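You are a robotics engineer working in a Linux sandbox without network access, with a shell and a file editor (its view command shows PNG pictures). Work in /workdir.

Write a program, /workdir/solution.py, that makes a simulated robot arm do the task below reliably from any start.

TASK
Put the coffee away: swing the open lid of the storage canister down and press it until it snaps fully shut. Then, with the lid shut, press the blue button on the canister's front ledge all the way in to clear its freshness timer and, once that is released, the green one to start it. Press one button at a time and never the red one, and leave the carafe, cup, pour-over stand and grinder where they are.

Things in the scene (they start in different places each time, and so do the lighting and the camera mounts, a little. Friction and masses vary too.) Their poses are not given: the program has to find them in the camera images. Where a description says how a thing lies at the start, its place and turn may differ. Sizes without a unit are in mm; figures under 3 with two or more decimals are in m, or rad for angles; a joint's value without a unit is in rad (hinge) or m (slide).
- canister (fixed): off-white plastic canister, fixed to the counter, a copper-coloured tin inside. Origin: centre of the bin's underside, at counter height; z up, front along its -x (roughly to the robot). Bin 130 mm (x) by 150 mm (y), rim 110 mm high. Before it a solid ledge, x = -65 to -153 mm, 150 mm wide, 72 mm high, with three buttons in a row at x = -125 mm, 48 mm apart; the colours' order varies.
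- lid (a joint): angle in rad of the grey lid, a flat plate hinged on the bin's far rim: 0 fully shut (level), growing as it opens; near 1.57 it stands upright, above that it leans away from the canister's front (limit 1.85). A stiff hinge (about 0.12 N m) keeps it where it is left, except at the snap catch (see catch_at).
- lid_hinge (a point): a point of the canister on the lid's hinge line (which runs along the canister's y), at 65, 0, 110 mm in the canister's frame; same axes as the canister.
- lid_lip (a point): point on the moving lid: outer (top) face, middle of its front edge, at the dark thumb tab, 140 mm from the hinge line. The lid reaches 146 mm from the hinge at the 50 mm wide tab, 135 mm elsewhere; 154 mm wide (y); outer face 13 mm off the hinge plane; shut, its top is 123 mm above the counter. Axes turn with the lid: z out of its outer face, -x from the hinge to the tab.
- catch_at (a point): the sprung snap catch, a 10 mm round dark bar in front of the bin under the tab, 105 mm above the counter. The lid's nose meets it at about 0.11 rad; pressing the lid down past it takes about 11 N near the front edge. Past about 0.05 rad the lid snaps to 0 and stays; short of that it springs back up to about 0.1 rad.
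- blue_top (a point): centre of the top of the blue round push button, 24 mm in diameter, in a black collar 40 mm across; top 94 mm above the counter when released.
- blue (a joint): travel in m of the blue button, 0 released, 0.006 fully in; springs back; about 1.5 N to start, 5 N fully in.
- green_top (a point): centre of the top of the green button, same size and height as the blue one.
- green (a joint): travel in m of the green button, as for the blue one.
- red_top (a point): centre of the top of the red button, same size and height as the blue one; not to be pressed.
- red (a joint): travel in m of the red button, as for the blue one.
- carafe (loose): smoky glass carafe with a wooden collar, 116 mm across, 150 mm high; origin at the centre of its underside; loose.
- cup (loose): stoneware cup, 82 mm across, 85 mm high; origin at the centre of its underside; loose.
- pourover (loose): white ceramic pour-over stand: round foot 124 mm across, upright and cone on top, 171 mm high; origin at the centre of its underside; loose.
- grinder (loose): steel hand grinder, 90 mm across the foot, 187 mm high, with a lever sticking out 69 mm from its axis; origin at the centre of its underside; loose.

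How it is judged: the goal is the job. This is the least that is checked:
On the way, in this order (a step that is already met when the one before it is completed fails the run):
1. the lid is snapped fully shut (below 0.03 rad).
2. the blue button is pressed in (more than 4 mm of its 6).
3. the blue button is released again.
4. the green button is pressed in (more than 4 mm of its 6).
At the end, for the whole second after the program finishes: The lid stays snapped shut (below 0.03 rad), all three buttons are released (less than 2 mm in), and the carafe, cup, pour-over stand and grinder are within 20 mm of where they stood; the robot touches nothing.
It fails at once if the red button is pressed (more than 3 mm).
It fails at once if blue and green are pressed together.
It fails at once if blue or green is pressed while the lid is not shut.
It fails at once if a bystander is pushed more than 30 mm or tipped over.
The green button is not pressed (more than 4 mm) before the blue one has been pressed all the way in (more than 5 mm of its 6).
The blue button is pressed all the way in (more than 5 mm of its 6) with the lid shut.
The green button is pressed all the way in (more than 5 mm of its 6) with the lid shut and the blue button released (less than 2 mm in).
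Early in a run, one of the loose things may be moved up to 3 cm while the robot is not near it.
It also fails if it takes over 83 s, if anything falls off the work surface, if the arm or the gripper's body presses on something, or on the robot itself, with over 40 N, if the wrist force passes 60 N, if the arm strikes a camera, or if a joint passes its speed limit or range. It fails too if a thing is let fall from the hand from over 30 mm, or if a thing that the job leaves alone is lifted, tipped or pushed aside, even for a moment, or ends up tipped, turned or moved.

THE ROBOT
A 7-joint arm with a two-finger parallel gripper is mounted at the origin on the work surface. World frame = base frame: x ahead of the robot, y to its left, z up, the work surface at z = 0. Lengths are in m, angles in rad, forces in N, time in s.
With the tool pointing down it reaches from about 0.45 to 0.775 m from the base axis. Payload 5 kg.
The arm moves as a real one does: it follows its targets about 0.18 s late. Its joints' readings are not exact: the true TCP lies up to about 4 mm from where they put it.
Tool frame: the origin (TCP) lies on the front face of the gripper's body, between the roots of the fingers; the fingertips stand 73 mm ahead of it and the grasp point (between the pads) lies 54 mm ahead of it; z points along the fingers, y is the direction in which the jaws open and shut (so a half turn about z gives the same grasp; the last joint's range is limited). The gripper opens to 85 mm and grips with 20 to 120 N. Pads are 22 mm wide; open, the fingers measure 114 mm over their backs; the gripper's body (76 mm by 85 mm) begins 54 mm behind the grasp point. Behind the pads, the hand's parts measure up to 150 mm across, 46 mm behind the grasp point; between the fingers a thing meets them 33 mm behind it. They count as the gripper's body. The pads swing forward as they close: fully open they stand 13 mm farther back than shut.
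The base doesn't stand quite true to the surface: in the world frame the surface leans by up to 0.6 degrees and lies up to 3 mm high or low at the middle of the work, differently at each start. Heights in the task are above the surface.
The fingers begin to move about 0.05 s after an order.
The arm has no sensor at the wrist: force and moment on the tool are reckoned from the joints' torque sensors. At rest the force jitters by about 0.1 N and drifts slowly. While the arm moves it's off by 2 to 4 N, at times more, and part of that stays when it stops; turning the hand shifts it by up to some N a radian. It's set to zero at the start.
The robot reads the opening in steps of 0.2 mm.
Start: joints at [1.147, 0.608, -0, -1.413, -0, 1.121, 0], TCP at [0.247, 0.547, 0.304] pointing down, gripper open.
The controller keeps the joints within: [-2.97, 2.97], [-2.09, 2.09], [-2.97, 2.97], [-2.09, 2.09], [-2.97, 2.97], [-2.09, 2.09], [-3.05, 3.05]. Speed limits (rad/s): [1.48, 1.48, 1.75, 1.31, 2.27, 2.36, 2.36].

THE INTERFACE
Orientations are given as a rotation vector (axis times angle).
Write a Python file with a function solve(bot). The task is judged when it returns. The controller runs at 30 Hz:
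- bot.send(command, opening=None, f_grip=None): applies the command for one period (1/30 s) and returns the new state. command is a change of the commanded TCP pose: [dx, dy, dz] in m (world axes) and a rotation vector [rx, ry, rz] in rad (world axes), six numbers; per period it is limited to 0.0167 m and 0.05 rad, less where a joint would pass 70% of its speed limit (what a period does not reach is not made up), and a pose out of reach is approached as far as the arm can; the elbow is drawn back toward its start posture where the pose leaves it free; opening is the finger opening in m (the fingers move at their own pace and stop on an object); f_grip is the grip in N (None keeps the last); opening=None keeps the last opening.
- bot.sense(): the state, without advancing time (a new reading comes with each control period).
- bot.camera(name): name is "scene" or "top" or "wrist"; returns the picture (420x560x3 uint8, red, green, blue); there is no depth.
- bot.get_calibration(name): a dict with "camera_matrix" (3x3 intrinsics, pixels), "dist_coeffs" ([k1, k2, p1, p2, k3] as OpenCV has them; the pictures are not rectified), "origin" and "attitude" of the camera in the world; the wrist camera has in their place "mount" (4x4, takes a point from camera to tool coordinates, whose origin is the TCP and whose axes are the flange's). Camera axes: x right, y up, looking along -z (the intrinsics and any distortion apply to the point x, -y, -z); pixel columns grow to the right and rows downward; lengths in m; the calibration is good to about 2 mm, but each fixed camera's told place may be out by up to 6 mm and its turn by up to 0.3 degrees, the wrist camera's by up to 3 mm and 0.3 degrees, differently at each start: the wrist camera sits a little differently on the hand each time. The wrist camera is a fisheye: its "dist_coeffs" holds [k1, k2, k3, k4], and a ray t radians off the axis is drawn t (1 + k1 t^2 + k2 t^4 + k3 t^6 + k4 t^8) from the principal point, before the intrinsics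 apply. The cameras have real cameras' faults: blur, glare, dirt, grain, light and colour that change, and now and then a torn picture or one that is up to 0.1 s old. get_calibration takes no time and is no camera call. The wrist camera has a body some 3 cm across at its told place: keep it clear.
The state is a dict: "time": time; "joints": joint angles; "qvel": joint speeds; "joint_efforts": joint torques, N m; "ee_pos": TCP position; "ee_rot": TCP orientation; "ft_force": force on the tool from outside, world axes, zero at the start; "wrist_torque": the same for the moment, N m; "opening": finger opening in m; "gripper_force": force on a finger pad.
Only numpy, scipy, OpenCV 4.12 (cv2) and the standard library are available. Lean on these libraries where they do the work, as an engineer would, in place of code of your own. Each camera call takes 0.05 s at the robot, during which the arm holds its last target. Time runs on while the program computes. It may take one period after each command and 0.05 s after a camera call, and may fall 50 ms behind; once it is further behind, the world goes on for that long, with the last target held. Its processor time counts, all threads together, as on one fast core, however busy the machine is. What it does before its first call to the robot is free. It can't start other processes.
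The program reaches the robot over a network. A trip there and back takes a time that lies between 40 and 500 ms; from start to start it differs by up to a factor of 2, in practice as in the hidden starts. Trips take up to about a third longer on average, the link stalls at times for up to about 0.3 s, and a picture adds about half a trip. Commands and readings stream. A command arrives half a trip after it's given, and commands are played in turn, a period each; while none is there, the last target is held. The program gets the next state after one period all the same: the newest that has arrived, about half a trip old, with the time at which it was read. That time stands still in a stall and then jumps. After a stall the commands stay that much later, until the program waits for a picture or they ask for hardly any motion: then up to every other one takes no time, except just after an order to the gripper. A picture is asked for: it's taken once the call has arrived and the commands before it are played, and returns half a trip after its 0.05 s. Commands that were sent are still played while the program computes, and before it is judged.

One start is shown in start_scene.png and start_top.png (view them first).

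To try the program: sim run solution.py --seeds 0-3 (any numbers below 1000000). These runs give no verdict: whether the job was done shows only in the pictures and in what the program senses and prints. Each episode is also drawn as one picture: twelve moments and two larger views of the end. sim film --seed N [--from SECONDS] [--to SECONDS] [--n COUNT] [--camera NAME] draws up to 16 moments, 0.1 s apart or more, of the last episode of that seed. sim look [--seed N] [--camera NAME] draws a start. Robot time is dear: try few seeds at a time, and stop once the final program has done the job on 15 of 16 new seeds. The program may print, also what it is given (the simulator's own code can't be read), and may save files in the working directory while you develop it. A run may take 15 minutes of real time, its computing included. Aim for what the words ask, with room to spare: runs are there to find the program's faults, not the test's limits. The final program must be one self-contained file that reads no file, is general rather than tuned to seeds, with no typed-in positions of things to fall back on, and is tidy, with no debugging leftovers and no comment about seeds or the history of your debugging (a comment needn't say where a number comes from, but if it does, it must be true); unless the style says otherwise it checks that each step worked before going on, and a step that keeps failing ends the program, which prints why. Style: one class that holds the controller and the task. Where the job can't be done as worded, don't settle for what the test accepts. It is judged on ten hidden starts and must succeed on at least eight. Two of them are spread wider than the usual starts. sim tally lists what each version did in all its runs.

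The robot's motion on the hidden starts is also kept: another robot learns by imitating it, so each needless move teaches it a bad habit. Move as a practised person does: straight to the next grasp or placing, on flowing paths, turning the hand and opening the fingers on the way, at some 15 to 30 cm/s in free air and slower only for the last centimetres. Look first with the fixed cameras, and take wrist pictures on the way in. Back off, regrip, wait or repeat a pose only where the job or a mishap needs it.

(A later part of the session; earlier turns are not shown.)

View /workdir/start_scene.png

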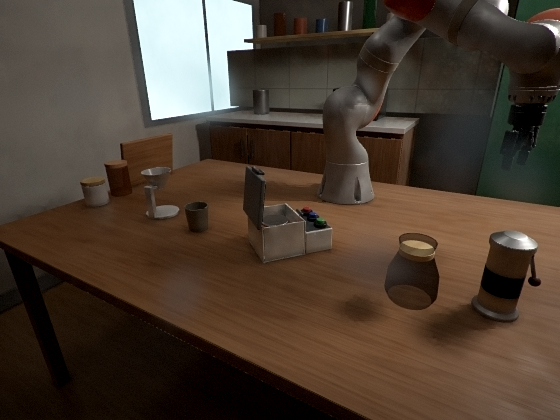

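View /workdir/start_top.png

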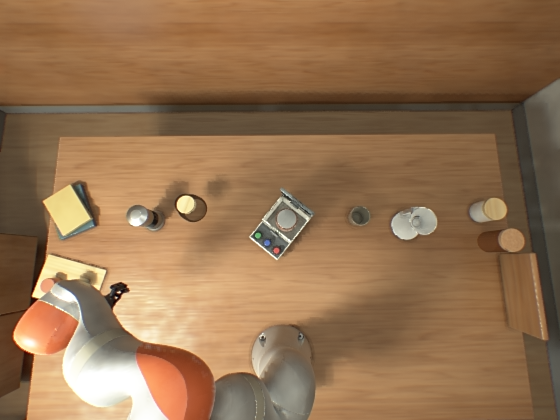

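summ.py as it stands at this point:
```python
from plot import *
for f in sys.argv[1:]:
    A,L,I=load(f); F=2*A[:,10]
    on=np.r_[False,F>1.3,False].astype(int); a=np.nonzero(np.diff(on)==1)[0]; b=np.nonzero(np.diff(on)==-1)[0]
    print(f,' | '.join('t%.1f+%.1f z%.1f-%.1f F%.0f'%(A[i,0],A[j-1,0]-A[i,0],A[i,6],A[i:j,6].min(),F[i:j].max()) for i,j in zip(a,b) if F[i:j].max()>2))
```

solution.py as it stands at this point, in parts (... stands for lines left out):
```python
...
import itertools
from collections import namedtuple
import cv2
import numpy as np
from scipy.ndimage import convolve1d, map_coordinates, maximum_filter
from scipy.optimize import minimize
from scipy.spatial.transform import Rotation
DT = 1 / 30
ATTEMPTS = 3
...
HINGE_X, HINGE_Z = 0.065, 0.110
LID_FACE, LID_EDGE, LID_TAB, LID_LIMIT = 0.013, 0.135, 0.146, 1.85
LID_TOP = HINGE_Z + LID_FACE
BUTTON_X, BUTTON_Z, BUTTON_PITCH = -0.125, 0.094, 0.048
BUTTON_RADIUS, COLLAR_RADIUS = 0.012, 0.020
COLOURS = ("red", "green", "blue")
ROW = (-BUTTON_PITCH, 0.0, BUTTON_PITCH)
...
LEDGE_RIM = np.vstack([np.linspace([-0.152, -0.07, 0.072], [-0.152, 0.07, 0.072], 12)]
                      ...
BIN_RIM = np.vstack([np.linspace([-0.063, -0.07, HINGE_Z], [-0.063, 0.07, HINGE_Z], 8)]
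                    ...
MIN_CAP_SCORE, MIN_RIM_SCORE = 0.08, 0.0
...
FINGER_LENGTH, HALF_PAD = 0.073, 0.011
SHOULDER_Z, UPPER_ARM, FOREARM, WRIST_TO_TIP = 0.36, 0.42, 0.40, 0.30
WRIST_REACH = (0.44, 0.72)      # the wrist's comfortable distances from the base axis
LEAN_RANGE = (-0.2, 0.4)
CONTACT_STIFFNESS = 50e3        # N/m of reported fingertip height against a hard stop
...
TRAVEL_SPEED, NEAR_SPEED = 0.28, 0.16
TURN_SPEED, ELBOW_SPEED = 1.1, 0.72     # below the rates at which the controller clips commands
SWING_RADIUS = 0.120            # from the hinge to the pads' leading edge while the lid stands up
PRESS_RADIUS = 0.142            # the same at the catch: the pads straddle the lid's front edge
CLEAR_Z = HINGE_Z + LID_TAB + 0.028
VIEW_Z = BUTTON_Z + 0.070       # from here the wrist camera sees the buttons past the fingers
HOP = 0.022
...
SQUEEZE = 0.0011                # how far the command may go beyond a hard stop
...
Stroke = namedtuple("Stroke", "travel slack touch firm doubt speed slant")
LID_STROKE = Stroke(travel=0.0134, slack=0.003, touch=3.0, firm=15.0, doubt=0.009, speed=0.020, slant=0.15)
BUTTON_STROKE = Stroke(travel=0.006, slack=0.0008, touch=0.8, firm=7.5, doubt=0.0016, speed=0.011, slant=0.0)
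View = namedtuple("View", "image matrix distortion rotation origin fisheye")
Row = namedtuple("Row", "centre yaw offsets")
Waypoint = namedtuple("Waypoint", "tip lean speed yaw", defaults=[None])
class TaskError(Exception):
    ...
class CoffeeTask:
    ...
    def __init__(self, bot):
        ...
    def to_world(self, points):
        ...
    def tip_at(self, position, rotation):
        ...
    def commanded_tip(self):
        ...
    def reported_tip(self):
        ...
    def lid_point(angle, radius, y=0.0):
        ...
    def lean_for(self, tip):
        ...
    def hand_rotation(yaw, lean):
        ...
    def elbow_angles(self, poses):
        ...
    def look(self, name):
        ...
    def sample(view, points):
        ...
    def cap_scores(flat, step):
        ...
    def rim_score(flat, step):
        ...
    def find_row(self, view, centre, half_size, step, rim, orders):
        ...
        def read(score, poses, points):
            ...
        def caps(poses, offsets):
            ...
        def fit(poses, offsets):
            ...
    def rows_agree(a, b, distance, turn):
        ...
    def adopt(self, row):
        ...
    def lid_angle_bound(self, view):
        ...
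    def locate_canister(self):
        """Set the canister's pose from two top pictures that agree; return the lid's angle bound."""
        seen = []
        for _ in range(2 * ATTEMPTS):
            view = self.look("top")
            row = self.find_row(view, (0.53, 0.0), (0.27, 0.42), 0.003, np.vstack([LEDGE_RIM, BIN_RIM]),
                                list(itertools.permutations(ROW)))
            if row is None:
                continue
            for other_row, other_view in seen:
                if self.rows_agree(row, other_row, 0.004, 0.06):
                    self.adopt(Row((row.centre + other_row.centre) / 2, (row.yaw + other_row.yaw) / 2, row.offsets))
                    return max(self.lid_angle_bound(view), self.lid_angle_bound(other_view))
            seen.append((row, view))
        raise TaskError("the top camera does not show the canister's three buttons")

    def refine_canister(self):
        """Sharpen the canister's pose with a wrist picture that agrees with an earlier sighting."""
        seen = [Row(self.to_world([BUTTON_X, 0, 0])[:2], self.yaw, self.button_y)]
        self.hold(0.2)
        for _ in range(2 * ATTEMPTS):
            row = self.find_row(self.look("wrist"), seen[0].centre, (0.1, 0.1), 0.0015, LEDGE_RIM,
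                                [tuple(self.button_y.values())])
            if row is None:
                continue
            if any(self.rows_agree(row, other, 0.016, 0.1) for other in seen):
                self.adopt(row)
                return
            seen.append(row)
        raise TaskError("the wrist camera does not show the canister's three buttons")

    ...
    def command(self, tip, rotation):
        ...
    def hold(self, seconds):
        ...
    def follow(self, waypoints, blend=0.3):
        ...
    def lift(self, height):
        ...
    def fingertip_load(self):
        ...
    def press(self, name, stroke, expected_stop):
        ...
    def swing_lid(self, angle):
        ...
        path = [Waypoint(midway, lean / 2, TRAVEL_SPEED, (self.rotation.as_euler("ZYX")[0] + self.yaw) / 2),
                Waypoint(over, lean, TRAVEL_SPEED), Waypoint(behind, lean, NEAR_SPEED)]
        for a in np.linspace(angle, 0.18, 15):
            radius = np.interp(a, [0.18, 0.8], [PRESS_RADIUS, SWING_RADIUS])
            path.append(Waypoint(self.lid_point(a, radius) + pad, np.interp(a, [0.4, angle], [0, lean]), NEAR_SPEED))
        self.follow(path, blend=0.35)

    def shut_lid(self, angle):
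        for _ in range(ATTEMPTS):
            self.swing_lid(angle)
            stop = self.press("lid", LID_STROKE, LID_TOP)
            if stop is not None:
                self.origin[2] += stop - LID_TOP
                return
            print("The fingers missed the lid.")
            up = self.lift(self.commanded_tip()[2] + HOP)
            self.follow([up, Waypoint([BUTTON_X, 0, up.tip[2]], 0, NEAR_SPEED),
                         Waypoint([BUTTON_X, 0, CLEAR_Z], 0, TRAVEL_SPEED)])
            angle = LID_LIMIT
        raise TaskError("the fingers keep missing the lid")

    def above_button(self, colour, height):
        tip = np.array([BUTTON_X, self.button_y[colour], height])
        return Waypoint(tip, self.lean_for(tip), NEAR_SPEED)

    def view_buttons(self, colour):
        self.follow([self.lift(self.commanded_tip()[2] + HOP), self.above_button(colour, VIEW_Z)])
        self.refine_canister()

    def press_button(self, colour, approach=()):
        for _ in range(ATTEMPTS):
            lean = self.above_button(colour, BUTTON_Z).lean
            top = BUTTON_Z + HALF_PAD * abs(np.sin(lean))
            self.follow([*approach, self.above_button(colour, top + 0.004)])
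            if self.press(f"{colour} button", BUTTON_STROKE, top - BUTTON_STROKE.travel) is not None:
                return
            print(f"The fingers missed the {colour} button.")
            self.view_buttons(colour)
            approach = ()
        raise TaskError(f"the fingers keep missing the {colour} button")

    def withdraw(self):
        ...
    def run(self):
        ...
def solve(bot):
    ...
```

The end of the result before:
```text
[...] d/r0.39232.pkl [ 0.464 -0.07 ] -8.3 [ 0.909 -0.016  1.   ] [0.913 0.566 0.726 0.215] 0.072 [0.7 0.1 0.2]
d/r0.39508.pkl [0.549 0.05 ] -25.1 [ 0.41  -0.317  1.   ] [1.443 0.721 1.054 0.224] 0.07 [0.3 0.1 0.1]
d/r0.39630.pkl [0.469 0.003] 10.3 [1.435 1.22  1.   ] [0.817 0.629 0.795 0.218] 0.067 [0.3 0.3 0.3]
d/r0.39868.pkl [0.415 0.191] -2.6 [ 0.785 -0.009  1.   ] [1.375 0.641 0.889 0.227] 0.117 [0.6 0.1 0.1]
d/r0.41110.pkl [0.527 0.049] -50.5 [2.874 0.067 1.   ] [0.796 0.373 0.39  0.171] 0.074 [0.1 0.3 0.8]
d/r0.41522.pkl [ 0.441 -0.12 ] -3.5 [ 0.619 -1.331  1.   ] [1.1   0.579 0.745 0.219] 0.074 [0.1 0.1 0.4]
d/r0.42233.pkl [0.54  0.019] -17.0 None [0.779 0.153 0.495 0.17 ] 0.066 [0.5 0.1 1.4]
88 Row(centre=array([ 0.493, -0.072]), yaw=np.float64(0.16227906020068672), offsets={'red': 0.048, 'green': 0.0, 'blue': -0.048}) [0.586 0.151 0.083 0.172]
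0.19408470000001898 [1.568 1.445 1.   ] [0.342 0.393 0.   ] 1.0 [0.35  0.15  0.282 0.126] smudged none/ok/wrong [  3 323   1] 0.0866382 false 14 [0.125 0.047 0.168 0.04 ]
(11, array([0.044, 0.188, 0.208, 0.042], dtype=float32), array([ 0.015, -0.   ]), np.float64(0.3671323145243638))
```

```bash
cd /workdir; python3 - <<'E'
s=open('solution.py').read()
def rep(a,b):
    global s
    assert s.count(a)==1,a
    s=s.replace(a,b)
rep("0.08, 0.0\n","0.08, 0.065\n")
rep('''        """Sharpen the canister's pose with a wrist picture that agrees with an earlier sighting."""
''','''        """Sharpen the canister's pose with a wrist picture that agrees with an earlier sighting.

        Without one the top camera's pose stands: its error is well under the buttons' spacing.
        """
''')
rep('''        self.hold(0.2)
        for _ in range(2 * ATTEMPTS):''','''        self.hold(0.2)      # the arm lags its commands
        for _ in range(ATTEMPTS):''')
rep('''raise TaskError("the wrist camera does not show the canister's three buttons")''','''print("The wrist camera does not show the buttons; going by the top camera.")''')
rep("does not show the canister's three buttons","does not show the canister")
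rep('''    def press_button(self, colour, approach=()):
''','''    def press_button(self, colour, approach=()):
        """Come down on a button by way of the `approach` waypoints and press it onto its stop."""
''')
rep('''    def shut_lid(self, angle):
''','''    def shut_lid(self, angle):
        """Swing the lid down, press it through the catch, and take the canister's height from its stop."""
''')
open('solution.py','w').write(s)
E
python3 t2.py | tail -3; cat solution.py wrap.txt > dev.py; sim run dev.py --seeds 88 | tee o.txt;  cat >> dev.py <<'E'
_p2=CoffeeTask.press; _done=set()
def _p3(s,nm,st,e):
    if nm=='blue button' and nm not in _done: _done.add(nm); return None
    return _p2(s,nm,st,e)
CoffeeTask.press=_p3
E
sim run dev.py --seeds 36 | tee -a o.txt; python3 summ.py $(grep -o 'd/r.*pkl' o.txt); cat solution.py
```

```text
88 Row(centre=array([ 0.493, -0.072]), yaw=np.float64(0.16227906020068672), offsets={'red': 0.048, 'green': 0.0, 'blue': -0.048}) [0.586 0.151 0.083 0.172]
0.2088416299999949 [1.568 1.445 1.   ] [0.342 0.393 0.   ] 1.0 [0.35  0.15  0.282 0.126] smudged none/ok/wrong [  4 323] 0.0866382 false 0 []

seed 88: ran (16.6 s, 0.29 s of it while the program computed)
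  peaks (forces smoothed over 0.04 s; joint_speed as a share of its limit): {'wrist_N': 28.25, 'joint_speed': 0.52}
  printed:
    d/r0.39909.pkl
    pose [485.9 -56.4] 8.9
    press 146 204 exp 123.0 122.9
    pose [480.8 -57.5] 9.4
    press 258 306 exp 88.0 87.6
    press 332 377 exp 88.0 87.9
    Done: lid shut, blue pressed and released, green pressed and released.
seed 88 drawn, picture: /workdir/pics/film_13_88.png
1 run
seed 36: ran (19.37 s, 0.5 s of it while the program computed)
  peaks (forces smoothed over 0.04 s; joint_speed as a share of its limit): {'wrist_N': 32.65, 'joint_speed': 0.52}
  printed:
    d/r0.42233.pkl
    pose [536.9  16.4] -18.0
    press 142 216 exp 123.0 124.4
    pose [539.8  18.7] -17.0
    The fingers missed the blue button.
    pose [540.6  19.3] -16.8
    press 319 362 exp 88.0 88.6
    press 397 440 exp 88.0 88.3
    Done: lid shut, blue pressed and released, green pressed and released.
seed 36 drawn, picture: /workdir/pics/film_14_36.png
1 run
d/r0.39909.pkl t7.1+0.5 z135.7-126.5 F25 | t7.7+0.6 z122.8-122.5 F23 | t11.2+1.3 z93.5-87.1 F24 | t13.6+1.2 z93.5-87.3 F28
d/r0.42233.pkl t7.0+0.5 z137.8-127.6 F36 | t7.8+1.2 z124.4-122.6 F20 | t13.8+1.2 z94.4-88.1 F22 | t16.4+1.1 z94.1-87.8 F23
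"""Shut the coffee canister's lid, then press its blue and its green button.

The top camera finds the canister by its row of buttons. The shut fingers hook
behind the lid, swing it down and press it onto its stop. A wrist picture on the
way to the blue button sharpens the canister's pose, and the height of the shut
lid gives the height of the buttons.

Lengths are in m, angles in rad, forces in N. A "tip" is the middle of the shut
fingertips, in the canister's frame.
"""
import itertools
from collections import namedtuple

import cv2
import numpy as np
from scipy.ndimage import convolve1d, map_coordinates, maximum_filter
from scipy.optimize import minimize
from scipy.spatial.transform import Rotation

DT = 1 / 30
ATTEMPTS = 3

# The canister.
HINGE_X, HINGE_Z = 0.065, 0.110
LID_FACE, LID_EDGE, LID_TAB, LID_LIMIT = 0.013, 0.135, 0.146, 1.85
LID_TOP = HINGE_Z + LID_FACE
BUTTON_X, BUTTON_Z, BUTTON_PITCH = -0.125, 0.094, 0.048
BUTTON_RADIUS, COLLAR_RADIUS = 0.012, 0.020
COLOURS = ("red", "green", "blue")
ROW = (-BUTTON_PITCH, 0.0, BUTTON_PITCH)
# Points along the white edges round the ledge and along the bin's rim.
LEDGE_RIM = np.vstack([np.linspace([-0.152, -0.07, 0.072], [-0.152, 0.07, 0.072], 12)]
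                      + [np.linspace([-0.15, y, 0.072], [-0.09, y, 0.072], 6) for y in (-0.074, 0.074)])
BIN_RIM = np.vstack([np.linspace([-0.063, -0.07, HINGE_Z], [-0.063, 0.07, HINGE_Z], 8)]
                    + [np.linspace([-0.06, y, HINGE_Z], [0.04, y, HINGE_Z], 10) for y in (-0.073, 0.073)])
MIN_CAP_SCORE, MIN_RIM_SCORE = 0.08, 0.065

# The arm and the hand.
FINGER_LENGTH, HALF_PAD = 0.073, 0.011
SHOULDER_Z, UPPER_ARM, FOREARM, WRIST_TO_TIP = 0.36, 0.42, 0.40, 0.30
WRIST_REACH = (0.44, 0.72)      # the wrist's comfortable distances from the base axis
LEAN_RANGE = (-0.2, 0.4)
CONTACT_STIFFNESS = 50e3        # N/m of reported fingertip height against a hard stop

# Motion.
TRAVEL_SPEED, NEAR_SPEED = 0.28, 0.16
TURN_SPEED, ELBOW_SPEED = 1.1, 0.72     # below the rates at which the controller clips commands
SWING_RADIUS = 0.120            # from the hinge to the pads' leading edge while the lid stands up
PRESS_RADIUS = 0.142            # the same at the catch: the pads straddle the lid's front edge
CLEAR_Z = HINGE_Z + LID_TAB + 0.028
VIEW_Z = BUTTON_Z + 0.070       # from here the wrist camera sees the buttons past the fingers
HOP = 0.022

# Pressing.
SQUEEZE = 0.0011                # how far the command may go beyond a hard stop

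# A press: the travel from first resistance to the hard stop and how much shorter it may prove,
# the loads that show resistance and the stop, the doubt about the stop's height, speed, dx per dz.
Stroke = namedtuple("Stroke", "travel slack touch firm doubt speed slant")
LID_STROKE = Stroke(travel=0.0134, slack=0.003, touch=3.0, firm=15.0, doubt=0.009, speed=0.020, slant=0.15)
BUTTON_STROKE = Stroke(travel=0.006, slack=0.0008, touch=0.8, firm=7.5, doubt=0.0016, speed=0.011, slant=0.0)

View = namedtuple("View", "image matrix distortion rotation origin fisheye")
Row = namedtuple("Row", "centre yaw offsets")
Waypoint = namedtuple("Waypoint", "tip lean speed yaw", defaults=[None])


class TaskError(Exception):
    """A step kept failing."""


class CoffeeTask:
    """The controller and the task."""

    def __init__(self, bot):
        self.bot = bot
        self.state = bot.sense()
        self.position = np.array(self.state["ee_pos"], float)       # commanded TCP pose
        self.rotation = Rotation.from_rotvec(self.state["ee_rot"])
        self.finger_order = 0.0                                     # goes out with the first move
        self.origin, self.yaw = np.zeros(3), 0.0                    # the canister's pose
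        self.button_y = {}

    # ---- Geometry

    def to_world(self, points):
        return np.asarray(points) @ Rotation.from_euler("z", self.yaw).as_matrix().T + self.origin

    def tip_at(self, position, rotation):
        tip = position + rotation.apply([0, 0, FINGER_LENGTH])
        return Rotation.from_euler("z", -self.yaw).apply(tip - self.origin)

    def commanded_tip(self):
        return self.tip_at(self.position, self.rotation)

    def reported_tip(self):
        return self.tip_at(self.state["ee_pos"], Rotation.from_rotvec(self.state["ee_rot"]))

    @staticmethod
    def lid_point(angle, radius, y=0.0):
        """A point of the lid's outer face (the arguments broadcast)."""
        c, s = np.cos(angle), np.sin(angle)
        return np.stack(np.broadcast_arrays(HINGE_X - radius * c + LID_FACE * s, y,
                                            HINGE_Z + radius * s + LID_FACE * c), axis=-1)

    def lean_for(self, tip):
        """The least lean of the fingers toward the canister's +x that keeps the wrist within reach."""
        leans = np.array(sorted(np.linspace(*LEAN_RANGE, 121), key=abs))
        wrist = self.to_world(tip - WRIST_TO_TIP * np.outer(np.sin(leans), [1, 0, 0]))
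        reach = np.hypot(wrist[:, 0], wrist[:, 1])
        return leans[np.argmin(np.abs(reach - np.clip(reach, *WRIST_REACH)))]

    @staticmethod
    def hand_rotation(yaw, lean):
        return Rotation.from_euler("ZYX", np.stack(np.broadcast_arrays(yaw, -lean, np.pi), axis=-1))

    def elbow_angles(self, poses):
        """The elbow's bend at each pose (tip, yaw, lean)."""
        fingers = self.hand_rotation(*poses[:, 3:].T).apply([0, 0, WRIST_TO_TIP])
        span = np.linalg.norm(self.to_world(poses[:, :3]) - fingers - [0, 0, SHOULDER_Z], axis=1)
        return np.arccos(np.clip((span ** 2 - UPPER_ARM ** 2 - FOREARM ** 2) / (2 * UPPER_ARM * FOREARM), -1, 1))

    # ---- Seeing

    def look(self, name):
        image = self.bot.camera(name)
        self.state = self.bot.sense()
        cal = self.bot.get_calibration(name)
        if name == "wrist":
            hand = Rotation.from_rotvec(self.state["ee_rot"]).as_matrix()
            mount = np.asarray(cal["mount"])
            rotation, origin = hand @ mount[:3, :3], self.state["ee_pos"] + hand @ mount[:3, 3]
        else:
            rotation, origin = Rotation.from_rotvec(cal["attitude"]).as_matrix(), cal["origin"]
        return View(image, np.asarray(cal["camera_matrix"], float), np.asarray(cal["dist_coeffs"], float),
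                    rotation * [1, -1, -1], np.asarray(origin), name == "wrist")

    @staticmethod
    def sample(view, points):
        """The picture's colours at a grid of world points."""
        local = ((points - view.origin) @ view.rotation).reshape(-1, 1, 3)
        if view.fisheye:
            pixels = cv2.fisheye.distortPoints(local[..., :2] / local[..., 2:], view.matrix, view.distortion)
        else:
            pixels = cv2.projectPoints(local, np.zeros(3), np.zeros(3), view.matrix, view.distortion)[0]
        pixels = pixels.reshape(*points.shape[:2], 2).astype(np.float32)
        return cv2.remap(view.image, pixels, None, cv2.INTER_LINEAR,
                         borderMode=cv2.BORDER_REPLICATE).astype(np.float32)

    @staticmethod
    def cap_scores(flat, step):
        """Per colour, how much each cell of a plan view looks like a bright cap of it in a dark collar."""
        n = round(COLLAR_RADIUS / step)
        radius = np.hypot(*np.mgrid[-n:n + 1, -n:n + 1]) * step
        masks = radius <= BUTTON_RADIUS, (radius >= BUTTON_RADIUS + 0.003) & (radius <= COLLAR_RADIUS)
        cap, collar = (cv2.filter2D(flat, -1, mask / mask.sum()) for mask in masks)
        bright = np.moveaxis((cap - collar) / (cap.mean(axis=2, keepdims=True) + 20), 2, 0)
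        hue = bright - np.maximum(np.roll(bright, 1, axis=0), np.roll(bright, 2, axis=0))
        return np.maximum(np.minimum(hue, bright) + 0.15 * bright, 0)

    @staticmethod
    def rim_score(flat, step):
        """How much each cell of a plan view looks like a thin white line."""
        pale = flat.min(axis=2)
        fine, coarse = (cv2.GaussianBlur(pale, None, sigma / step) for sigma in (0.002, 0.007))
        return np.clip((fine - coarse) / (coarse + 20), 0, 0.25)

    def find_row(self, view, centre, half_size, step, rim, orders):
        """Fit the row of buttons and the given rim points in a patch of the plane of the buttons' tops.

        Two plain caps are enough, as dirt or glare may hide the third. Returns None if there is no fit.
        """
        corner, plane = np.subtract(centre, half_size), self.origin[2] + BUTTON_Z
        grid = corner + step * np.moveaxis(np.indices((2 * np.array(half_size) / step).astype(int)), 0, -1)
        flat = self.sample(view, np.insert(grid, 2, plane, axis=2))
        cap_maps, rim_map = self.cap_scores(flat, step), self.rim_score(flat, step)

        def read(score, poses, points):
            """The score where the camera sees canister points, for each pose (row's x, row's y, yaw)."""
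            x, y, z = (points - [BUTTON_X, 0, 0]).T[:, :, None]
            c, s = np.cos(poses[:, 2]), np.sin(poses[:, 2])
            world = np.stack([poses[:, 0] + c * x - s * y, poses[:, 1] + s * x + c * y], axis=-1)
            scale = (view.origin[2] - plane) / (view.origin[2] - self.origin[2] - z[..., None])
            cells = (view.origin[:2] + (world - view.origin[:2]) * scale - corner) / step
            return map_coordinates(score, np.moveaxis(cells, -1, 0), order=1).mean(axis=0)

        def caps(poses, offsets):
            return np.array([read(score, poses, np.array([[BUTTON_X, y, BUTTON_Z]]))
                             for score, y in zip(cap_maps, offsets)])

        def fit(poses, offsets):
            return np.sqrt(caps(poses, offsets) + 0.05).sum(axis=0) + 4 * read(rim_map, poses, rim)

        best = cap_maps.max(axis=0)
        peaks = best == maximum_filter(best, 5)
        spots = grid[peaks][np.argsort(-best[peaks])[:10]]
        trials = np.array([(x + offset * np.sin(yaw), y - offset * np.cos(yaw), yaw)
                           for x, y in spots for offset in ROW for yaw in np.linspace(-1.4, 1.4, 57)])
        fits = np.array([fit(trials, order) for order in orders])
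        order, trial = np.unravel_index(fits.argmax(), fits.shape)
        offsets, simplex = orders[order], trials[trial] + np.diag([step, step, 0.03, 0])[:, :3]
        pose = minimize(lambda p: -fit(p[None], offsets)[0], simplex[-1], method="Nelder-Mead",
                        options={"initial_simplex": simplex, "xatol": 2e-4, "fatol": 1e-3}).x
        if np.median(caps(pose[None], offsets)) < MIN_CAP_SCORE or read(rim_map, pose[None], rim)[0] < MIN_RIM_SCORE:
            return None
        return Row(pose[:2], pose[2], dict(zip(COLOURS, offsets)))

    @staticmethod
    def rows_agree(a, b, distance, turn):
        return (a.offsets == b.offsets and np.linalg.norm(a.centre - b.centre) < distance
                and abs(a.yaw - b.yaw) < turn)

    def adopt(self, row):
        self.yaw, self.button_y = row.yaw, row.offsets
        self.origin[:2] = row.centre - BUTTON_X * np.array([np.cos(row.yaw), np.sin(row.yaw)])

    def lid_angle_bound(self, view):
        """The most the lid can be open, from where its grey outline gives way to the counter's wood."""
        angles = np.arange(0.9, 2.15, 0.01)
        beside_tab = np.outer([-1, 1], np.arange(0.032, 0.064, 0.003)).ravel()
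        colour = self.sample(view, self.to_world(self.lid_point(angles[:, None], LID_EDGE, beside_tab))).mean(axis=1)
        warmth = (colour[:, 0] - colour[:, 2]) / (colour.sum(axis=1) + 10)
        wood, grey = np.median(warmth[-15:]), np.percentile(warmth, 10)
        if wood - grey < 0.06:
            return LID_LIMIT
        return min(angles[warmth < (wood + grey) / 2][-1], LID_LIMIT)

    def locate_canister(self):
        """Set the canister's pose from two top pictures that agree; return the lid's angle bound."""
        seen = []
        for _ in range(2 * ATTEMPTS):
            view = self.look("top")
            row = self.find_row(view, (0.53, 0.0), (0.27, 0.42), 0.003, np.vstack([LEDGE_RIM, BIN_RIM]),
                                list(itertools.permutations(ROW)))
            if row is None:
                continue
            for other_row, other_view in seen:
                if self.rows_agree(row, other_row, 0.004, 0.06):
                    self.adopt(Row((row.centre + other_row.centre) / 2, (row.yaw + other_row.yaw) / 2, row.offsets))
                    return max(self.lid_angle_bound(view), self.lid_angle_bound(other_view))
            seen.append((row, view))
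        raise TaskError("the top camera does not show the canister")

    def refine_canister(self):
        """Sharpen the canister's pose with a wrist picture that agrees with an earlier sighting.

        Without one the top camera's pose stands: its error is well under the buttons' spacing.
        """
        seen = [Row(self.to_world([BUTTON_X, 0, 0])[:2], self.yaw, self.button_y)]
        self.hold(0.2)      # the arm lags its commands
        for _ in range(ATTEMPTS):
            row = self.find_row(self.look("wrist"), seen[0].centre, (0.1, 0.1), 0.0015, LEDGE_RIM,
                                [tuple(self.button_y.values())])
            if row is None:
                continue
            if any(self.rows_agree(row, other, 0.016, 0.1) for other in seen):
                self.adopt(row)
                return
            seen.append(row)
        print("The wrist camera does not show the buttons; going by the top camera.")

    # ---- Moving

    def command(self, tip, rotation):
        position = self.to_world(tip) - rotation.apply([0, 0, FINGER_LENGTH])
        turn = (rotation * self.rotation.inv()).as_rotvec()
        self.state = self.bot.send(np.r_[position - self.position, turn], opening=self.finger_order)
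        self.position, self.rotation, self.finger_order = position, rotation, None

    def hold(self, seconds):
        for _ in range(round(seconds / DT)):
            self.command(self.commanded_tip(), self.rotation)

    def follow(self, waypoints, blend=0.3):
        """Move through the waypoints in one stroke; corners, start and stop are rounded over `blend` s."""
        yaw, pitch, _ = self.rotation.as_euler("ZYX")
        corners = np.array([[*self.commanded_tip(), yaw, -pitch]]
                           + [[*w.tip, self.yaw if w.yaw is None else w.yaw, w.lean] for w in waypoints])
        pieces = 10
        poses = np.vstack([np.linspace(a, b, pieces, endpoint=False) for a, b in zip(corners, corners[1:])]
                          + [corners[-1]])
        legs = np.diff(poses, axis=0)
        spans = np.max([np.linalg.norm(legs[:, :3], axis=1) / np.repeat([w.speed for w in waypoints], pieces),
                        np.linalg.norm(legs[:, 3:], axis=1) / TURN_SPEED,
                        np.abs(np.diff(self.elbow_angles(poses))) / ELBOW_SPEED], axis=0)
        times = np.r_[0, np.cumsum(spans)]
        half = round(blend / DT / 2)
        window = np.hanning(2 * half + 3)[1:-1]
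        clock = np.arange(1 - half, np.ceil(times[-1] / DT) + half + 1) * DT
        path = np.column_stack([np.interp(clock, times, column) for column in poses.T])
        for pose in convolve1d(path, window / window.sum(), axis=0, mode="nearest"):
            self.command(pose[:3], self.hand_rotation(*pose[3:]))

    def lift(self, height):
        """The waypoint straight above the fingertips."""
        return Waypoint([*self.commanded_tip()[:2], height], -self.rotation.as_euler("ZYX")[1], NEAR_SPEED)

    def fingertip_load(self):
        """The pads share the load and read it finely; the arm's coarser reading backs them up."""
        return max(2 * self.state["gripper_force"], self.state["ft_force"][2] - 10.0)

    def press(self, name, stroke, expected_stop):
        """Press down through a stroke onto its hard stop; return the stop's height, or None on a miss.

        The arm is stiff and its readings come late, so a force threshold alone would stop it
        too late. The command is therefore kept within a squeeze of the highest place where the
        stop can be: one stroke below the last height reported free of load, or the reported
        height itself once that is lower.
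        """
        start = self.commanded_tip()
        height, free, touched = start[2], np.inf, False
        for _ in range(round(8.0 / DT)):
            tip, load = self.reported_tip(), self.fingertip_load()
            surface = tip[2] + load / CONTACT_STIFFNESS
            if not touched and np.linalg.norm(tip[:2] - start[:2]) < 0.008:
                if load <= stroke.touch:
                    free = tip[2]
                else:
                    touched = np.isfinite(free)
            if touched:
                caught_up = surface - height < 2 * SQUEEZE
                if caught_up and load > stroke.firm and free - surface > stroke.travel - stroke.slack:
                    return surface
                stop = min(free - stroke.travel, surface)
            elif free < expected_stop + stroke.travel - stroke.doubt - 0.004:
                return None
            else:
                stop = np.clip(free - stroke.travel, expected_stop - stroke.doubt, expected_stop + stroke.doubt)
            height -= np.clip(0.5 * (height - (stop - SQUEEZE)), 0, stroke.speed * DT)
            self.command(start + (height - start[2]) * np.array([stroke.slant, 0, 1]), self.rotation)
        self.follow([self.lift(height + HOP)])
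        raise TaskError(f"the {name} jams before the end of its travel")

    # ---- The task

    def swing_lid(self, angle):
        """Reach over the lid, drop behind it and draw it down to just above its catch."""
        pad = np.array([HALF_PAD, 0, 0])
        behind = self.lid_point(angle, SWING_RADIUS) + pad + [0.025, 0, 0]
        lean = self.lean_for(behind + [0.02, 0, 0])
        overhang = (LID_TAB - SWING_RADIUS) * np.tan(lean + angle - np.pi / 2)
        behind[0] += max(overhang, 0)
        over = np.array([behind[0], 0, CLEAR_Z])
        midway = np.r_[(self.commanded_tip() + over)[:2] / 2, CLEAR_Z]
        path = [Waypoint(midway, lean / 2, TRAVEL_SPEED, (self.rotation.as_euler("ZYX")[0] + self.yaw) / 2),
                Waypoint(over, lean, TRAVEL_SPEED), Waypoint(behind, lean, NEAR_SPEED)]
        for a in np.linspace(angle, 0.18, 15):
            radius = np.interp(a, [0.18, 0.8], [PRESS_RADIUS, SWING_RADIUS])
            path.append(Waypoint(self.lid_point(a, radius) + pad, np.interp(a, [0.4, angle], [0, lean]), NEAR_SPEED))
        self.follow(path, blend=0.35)

    def shut_lid(self, angle):
        """Swing the lid down, press it through the catch, and take the canister's height from its stop."""
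        for _ in range(ATTEMPTS):
            self.swing_lid(angle)
            stop = self.press("lid", LID_STROKE, LID_TOP)
            if stop is not None:
                self.origin[2] += stop - LID_TOP
                return
            print("The fingers missed the lid.")
            up = self.lift(self.commanded_tip()[2] + HOP)
            self.follow([up, Waypoint([BUTTON_X, 0, up.tip[2]], 0, NEAR_SPEED),
                         Waypoint([BUTTON_X, 0, CLEAR_Z], 0, TRAVEL_SPEED)])
            angle = LID_LIMIT
        raise TaskError("the fingers keep missing the lid")

    def above_button(self, colour, height):
        tip = np.array([BUTTON_X, self.button_y[colour], height])
        return Waypoint(tip, self.lean_for(tip), NEAR_SPEED)

    def view_buttons(self, colour):
        self.follow([self.lift(self.commanded_tip()[2] + HOP), self.above_button(colour, VIEW_Z)])
        self.refine_canister()

    def press_button(self, colour, approach=()):
        """Come down on a button by way of the `approach` waypoints and press it onto its stop."""
        for _ in range(ATTEMPTS):
            lean = self.above_button(colour, BUTTON_Z).lean
            top = BUTTON_Z + HALF_PAD * abs(np.sin(lean))
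            self.follow([*approach, self.above_button(colour, top + 0.004)])
            if self.press(f"{colour} button", BUTTON_STROKE, top - BUTTON_STROKE.travel) is not None:
                return
            print(f"The fingers missed the {colour} button.")
            self.view_buttons(colour)
            approach = ()
        raise TaskError(f"the fingers keep missing the {colour} button")

    def withdraw(self):
        self.follow([self.lift(VIEW_Z)])
        for _ in range(round(2.0 / DT)):
            if self.reported_tip()[2] > BUTTON_Z + HOP and self.fingertip_load() < BUTTON_STROKE.touch:
                return
            self.hold(DT)
        raise TaskError("the fingers have not come clear of the buttons")

    def run(self):
        try:
            self.shut_lid(self.locate_canister())
            self.view_buttons("blue")
            self.press_button("blue")
            self.press_button("green", [self.lift(BUTTON_Z + HOP), self.above_button("green", BUTTON_Z + HOP)])
            self.withdraw()
            print("Done: lid shut, blue pressed and released, green pressed and released.")
        except TaskError as error:
            print(f"Stopped: {error}.")


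def solve(bot):
    CoffeeTask(bot).run()
```

```bash
cd /workdir; sim run solution.py --seeds 1000-1007 | grep -v '^  printed'
```

```text
seed 1000: ran (17.07 s, 0.43 s of it while the program computed)
  peaks (forces smoothed over 0.04 s; joint_speed as a share of its limit): {'wrist_N': 25.08, 'joint_speed': 0.43}
    Done: lid shut, blue pressed and released, green pressed and released.
seed 1001: ran (19.67 s, 0.24 s of it while the program computed)
  peaks (forces smoothed over 0.04 s; joint_speed as a share of its limit): {'wrist_N': 22.32, 'joint_speed': 0.53}
    Done: lid shut, blue pressed and released, green pressed and released.
seed 1002: ran (19.32 s, 0.41 s of it while the program computed)
  peaks (forces smoothed over 0.04 s; joint_speed as a share of its limit): {'wrist_N': 26.13, 'joint_speed': 0.53}
    Done: lid shut, blue pressed and released, green pressed and released.
seed 1003: ran (17.22 s, 0.48 s of it while the program computed)
  peaks (forces smoothed over 0.04 s; joint_speed as a share of its limit): {'wrist_N': 24.6, 'joint_speed': 0.51}
    Done: lid shut, blue pressed and released, green pressed and released.
seed 1004: ran (17.51 s, 0.2 s of it while the program computed)
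  peaks (forces smoothed over 0.04 s; joint_speed as a share of its limit): {'wrist_N': 24.96, 'joint_speed': 0.49}
    Done: lid shut, blue pressed and released, green pressed and released.
seed 1005: ran (17.2 s, 0.29 s of it while the program computed)
  peaks (forces smoothed over 0.04 s; joint_speed as a share of its limit): {'wrist_N': 29.22, 'joint_speed': 0.52}
    Done: lid shut, blue pressed and released, green pressed and released.
seed 1006: ran (18.87 s, 0.38 s of it while the program computed)
  peaks (forces smoothed over 0.04 s; joint_speed as a share of its limit): {'wrist_N': 26.71, 'joint_speed': 0.48}
    Done: lid shut, blue pressed and released, green pressed and released.
seed 1007: ran (17.38 s, 0.27 s of it while the program computed)
  peaks (forces smoothed over 0.04 s; joint_speed as a share of its limit): {'wrist_N': 31.7, 'joint_speed': 0.51}
    Done: lid shut, blue pressed and released, green pressed and released.
seed 1000 drawn, picture: /workdir/pics/film_22_1000.png
seed 1001 drawn, picture: /workdir/pics/film_22_1001.png
seed 1002 drawn, picture: /workdir/pics/film_22_1002.png
seed 1003 drawn, picture: /workdir/pics/film_22_1003.png
seed 1004 drawn, picture: /workdir/pics/film_22_1004.png
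seed 1005 drawn, picture: /workdir/pics/film_22_1005.png
seed 1006 drawn, picture: /workdir/pics/film_22_1006.png
seed 1007 drawn, picture: /workdir/pics/film_22_1007.png
8 run
```

```bash
cd /workdir; sim run solution.py --seeds 1008-1015 | grep -v '^  printed\|drawn'; python3 - <<'E'
import cv2,glob,numpy as np
F=[cv2.imread(glob.glob(f'pics/film_*_{s}.png')[0]) for s in range(1000,1016)]
def grid(T,n): return np.vstack([np.hstack(T[i:i+n]) for i in range(0,len(T),n)])
cv2.imwrite('m1.png',grid([f[675:975,60:540] for f in F],4))
cv2.imwrite('m2.png',grid([np.vstack([f[70:190,40:300],f[520:640,940:1200]]) for f in F],6)if 0 else cv2.resize(grid([np.vstack([f[70:190,40:300],f[520:640,940:1200]]) for f in F],4),None,fx=1.6,fy=1.6))
E
sim tally
```

View /workdir/m1.png

View /workdir/m2.png

```text
seed 1008: ran (16.87 s, 0.41 s of it while the program computed)
  peaks (forces smoothed over 0.04 s; joint_speed as a share of its limit): {'wrist_N': 26.95, 'joint_speed': 0.48}
    Done: lid shut, blue pressed and released, green pressed and released.
seed 1009: ran (16.12 s, 0.51 s of it while the program computed)
  peaks (forces smoothed over 0.04 s; joint_speed as a share of its limit): {'wrist_N': 27.98, 'joint_speed': 0.46}
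    Done: lid shut, blue pressed and released, green pressed and released.
seed 1010: ran (16.42 s, 0.28 s of it while the program computed)
  peaks (forces smoothed over 0.04 s; joint_speed as a share of its limit): {'wrist_N': 24.87, 'joint_speed': 0.37}
    Done: lid shut, blue pressed and released, green pressed and released.
seed 1011: ran (16.65 s, 0.49 s of it while the program computed)
  peaks (forces smoothed over 0.04 s; joint_speed as a share of its limit): {'wrist_N': 31.38, 'joint_speed': 0.44}
    Done: lid shut, blue pressed and released, green pressed and released.
seed 1012: ran (16.27 s, 0.21 s of it while the program computed)
  peaks (forces smoothed over 0.04 s; joint_speed as a share of its limit): {'wrist_N': 30.18, 'joint_speed': 0.45}
    Done: lid shut, blue pressed and released, green pressed and released.
seed 1013: ran (18.21 s, 0.33 s of it while the program computed)
  peaks (forces smoothed over 0.04 s; joint_speed as a share of its limit): {'wrist_N': 29.09, 'joint_speed': 0.51}
    Done: lid shut, blue pressed and released, green pressed and released.
seed 1014: ran (18.17 s, 0.4 s of it while the program computed)
  peaks (forces smoothed over 0.04 s; joint_speed as a share of its limit): {'wrist_N': 26.84, 'joint_speed': 0.51}
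    Done: lid shut, blue pressed and released, green pressed and released.
seed 1015: ran (19.67 s, 0.43 s of it while the program computed)
  peaks (forces smoothed over 0.04 s; joint_speed as a share of its limit): {'wrist_N': 27.7, 'joint_speed': 0.52}
    Done: lid shut, blue pressed and released, green pressed and released.
8 run
version 1, probe.py: 1 runs, on seeds 1; peak wrist force 0 N, highest fall 0 mm, largest shift of a thing to be left alone 0 mm
version 2, dev.py: 1 runs, on seeds 3; peak wrist force 61 N, highest fall 0 mm, largest shift of a thing to be left alone 0 mm
version 3, dev.py: 1 runs, on seeds 3; peak wrist force 60 N, highest fall 0 mm, largest shift of a thing to be left alone 0 mm
version 4, dev.py: 1 runs, on seeds 3; peak wrist force 31 N, highest fall 0 mm, largest shift of a thing to be left alone 0 mm
version 5, dev.py: 1 runs, on seeds 3; peak wrist force 26 N, highest fall 0 mm, largest shift of a thing to be left alone 0 mm
version 6, dev.py: 4 runs, on seeds 5,7,39-40; peak wrist force 28 N, highest fall 0 mm, largest shift of a thing to be left alone 0 mm
version 7, dev.py: 1 runs, on seeds 36; peak wrist force 32 N, highest fall 0 mm, largest shift of a thing to be left alone 0 mm
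version 8, dev.py: 2 runs, on seeds 34,43; peak wrist force 28 N, highest fall 0 mm, largest shift of a thing to be left alone 0 mm
version 9, dev.py: 1 runs, on seeds 88; peak wrist force 28 N, highest fall 0 mm, largest shift of a thing to be left alone 0 mm
version 10, dev.py: 1 runs, on seeds 36; peak wrist force 33 N, highest fall 0 mm, largest shift of a thing to be left alone 0 mm
version 11, solution.py as it stands: 16 runs, on seeds 1000-1015; peak wrist force 32 N, highest fall 0 mm, largest shift of a thing to be left alone 0 mm
```

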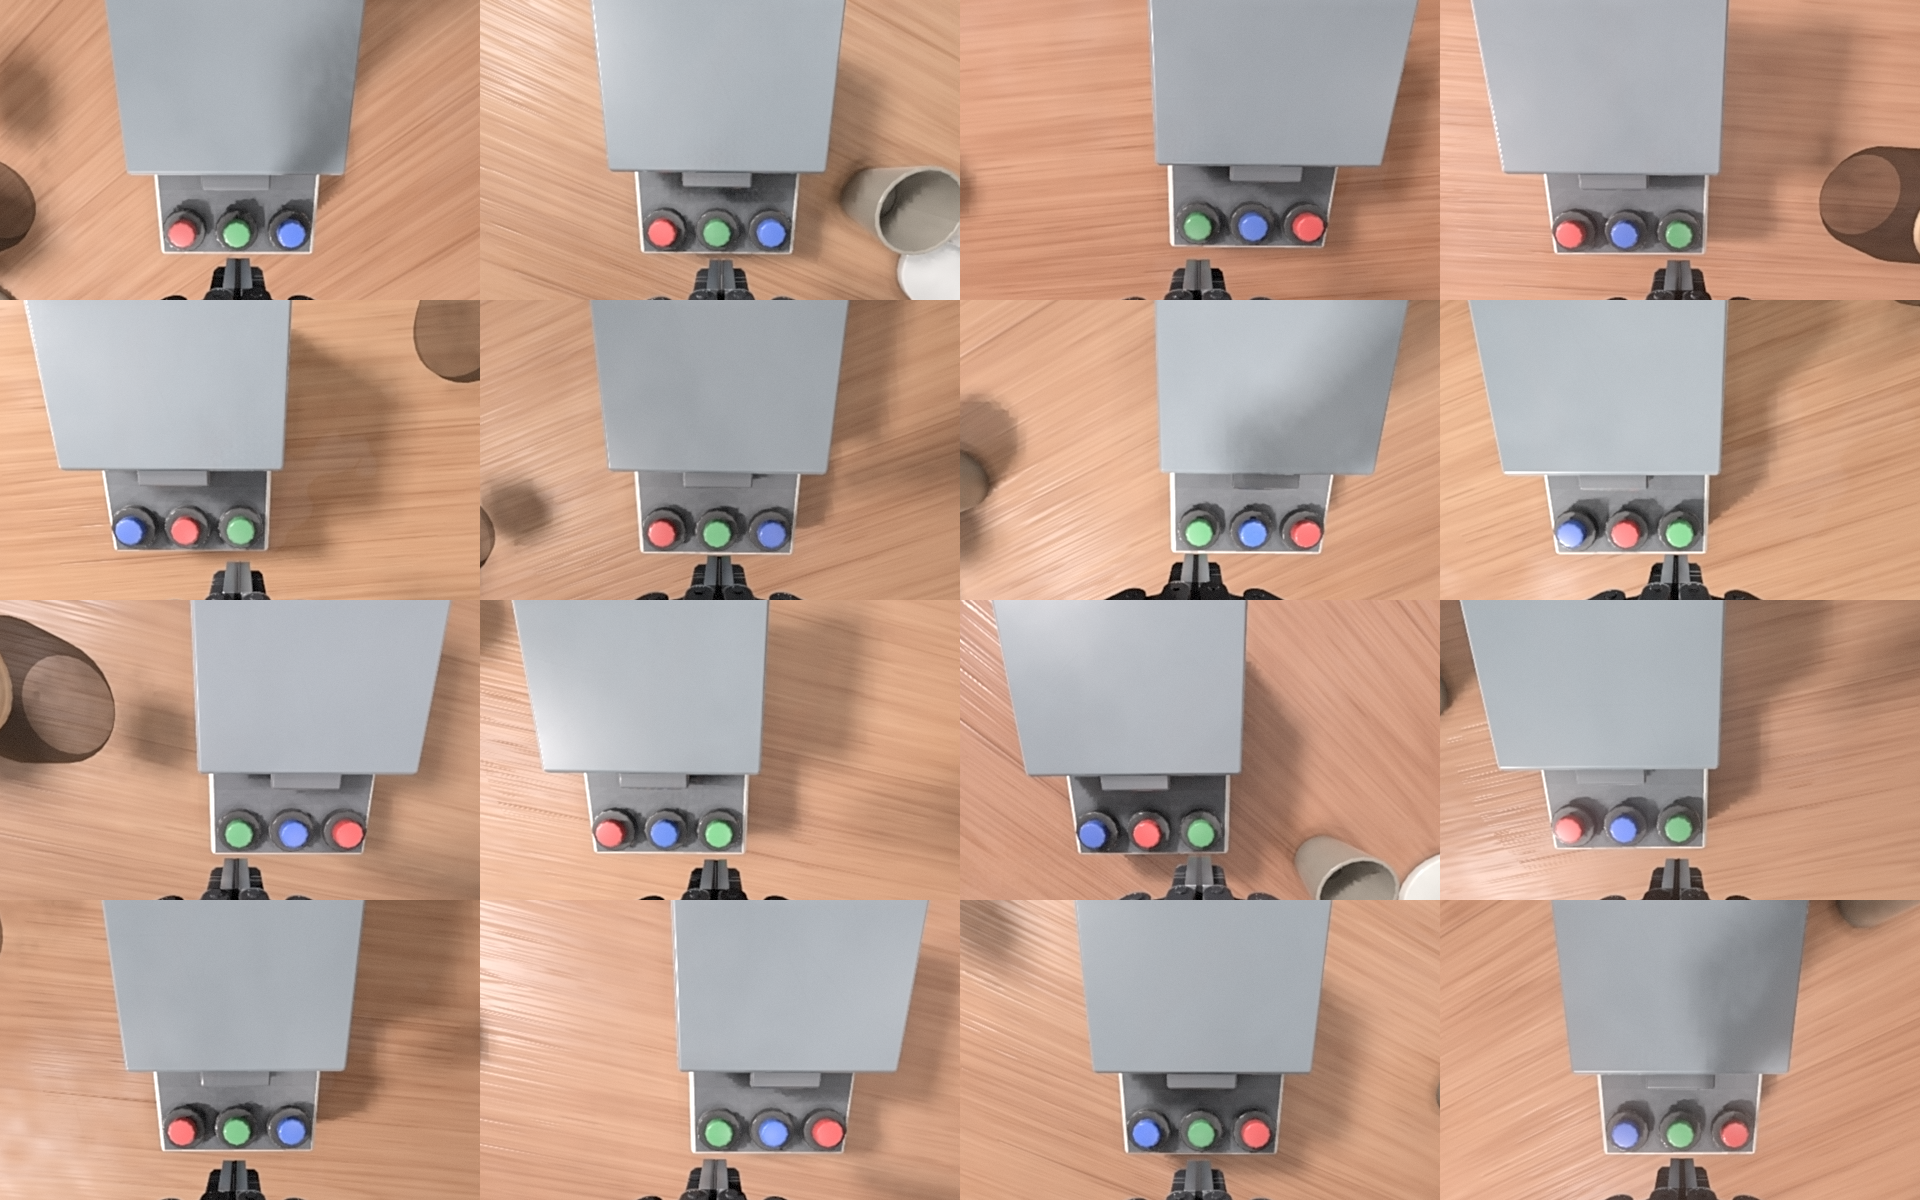

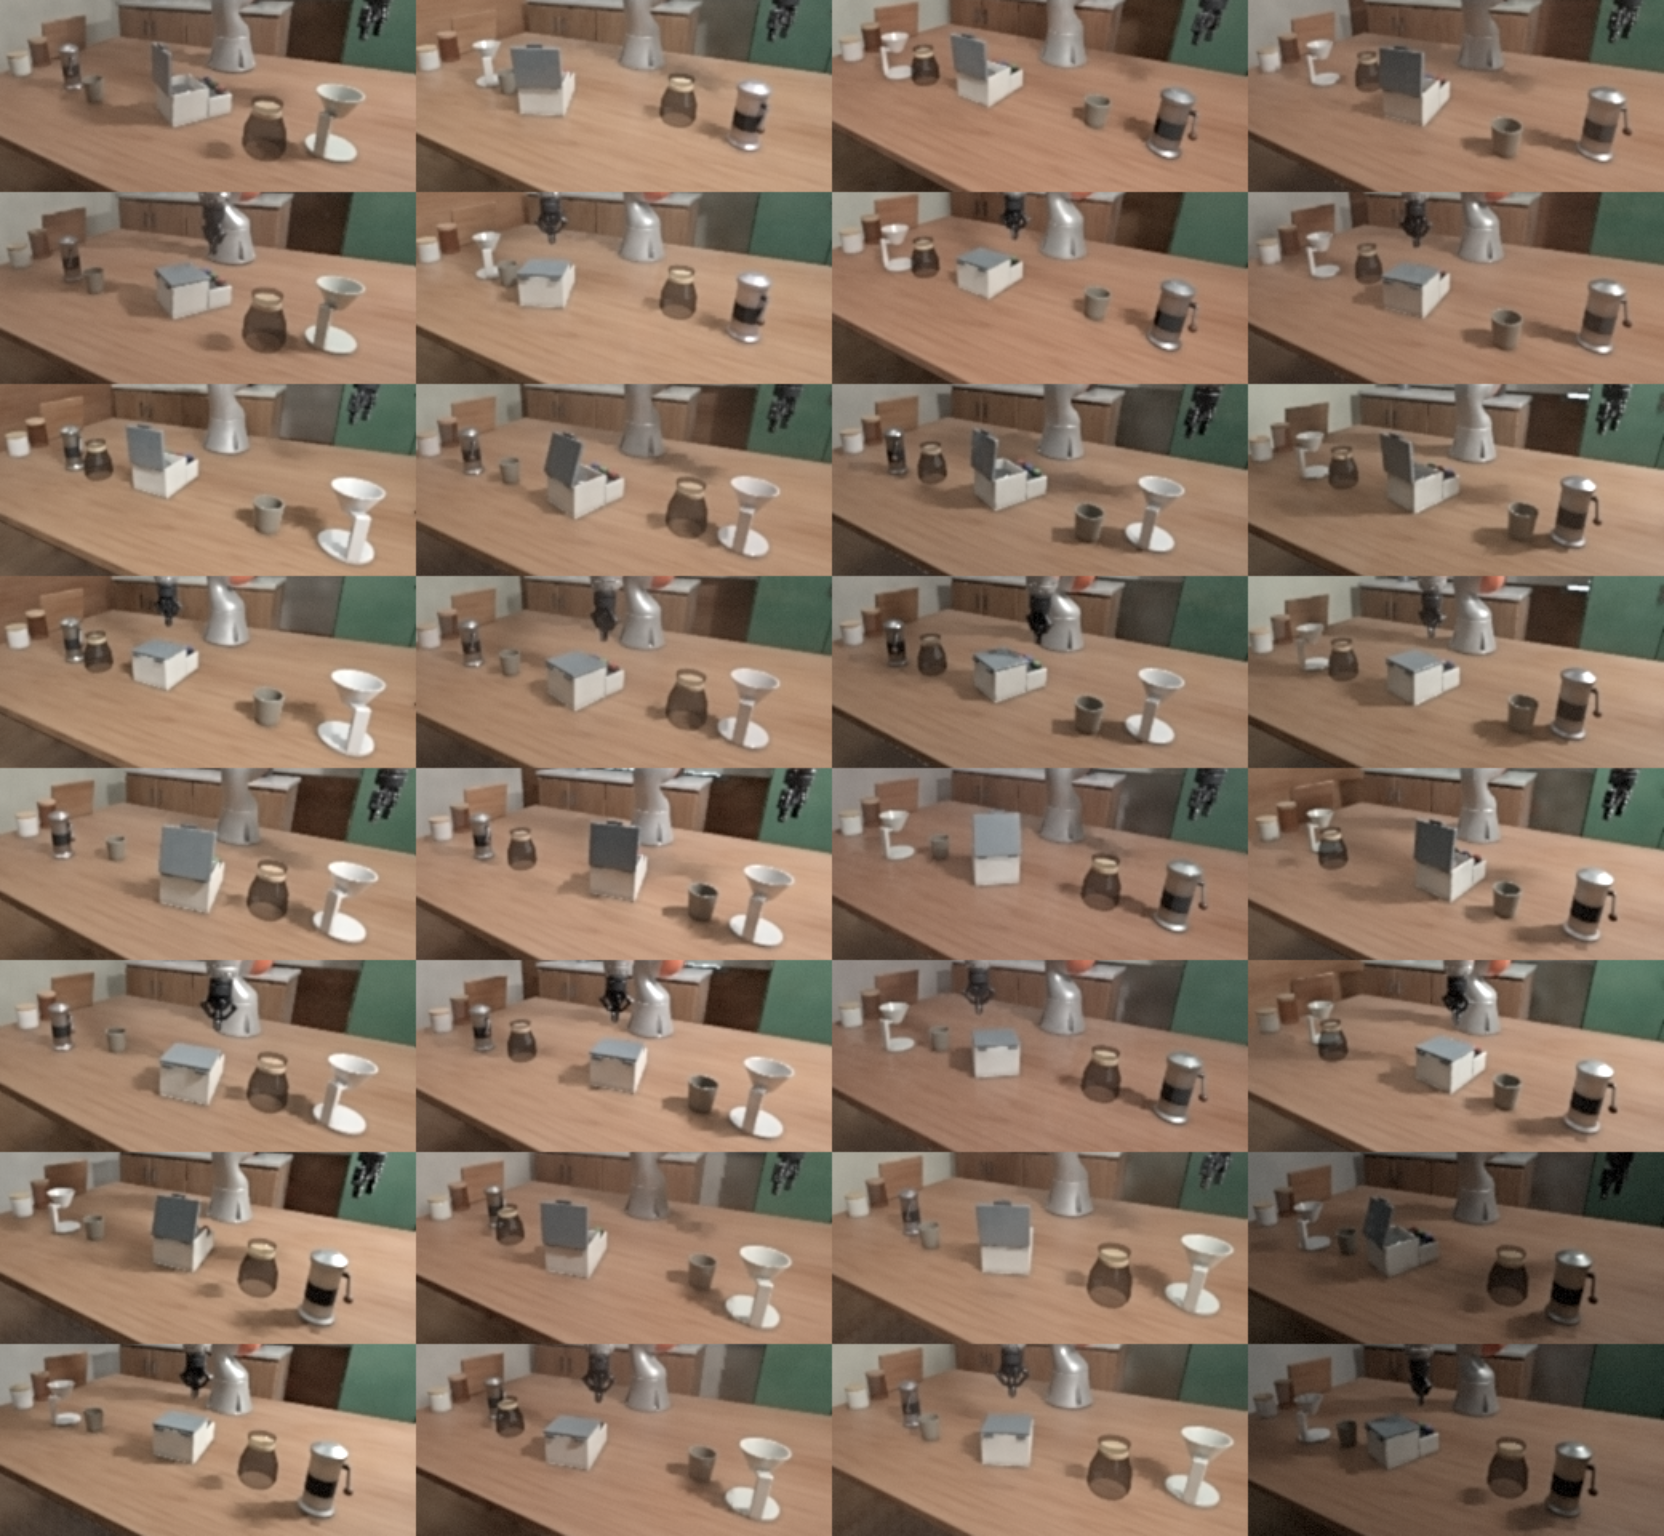

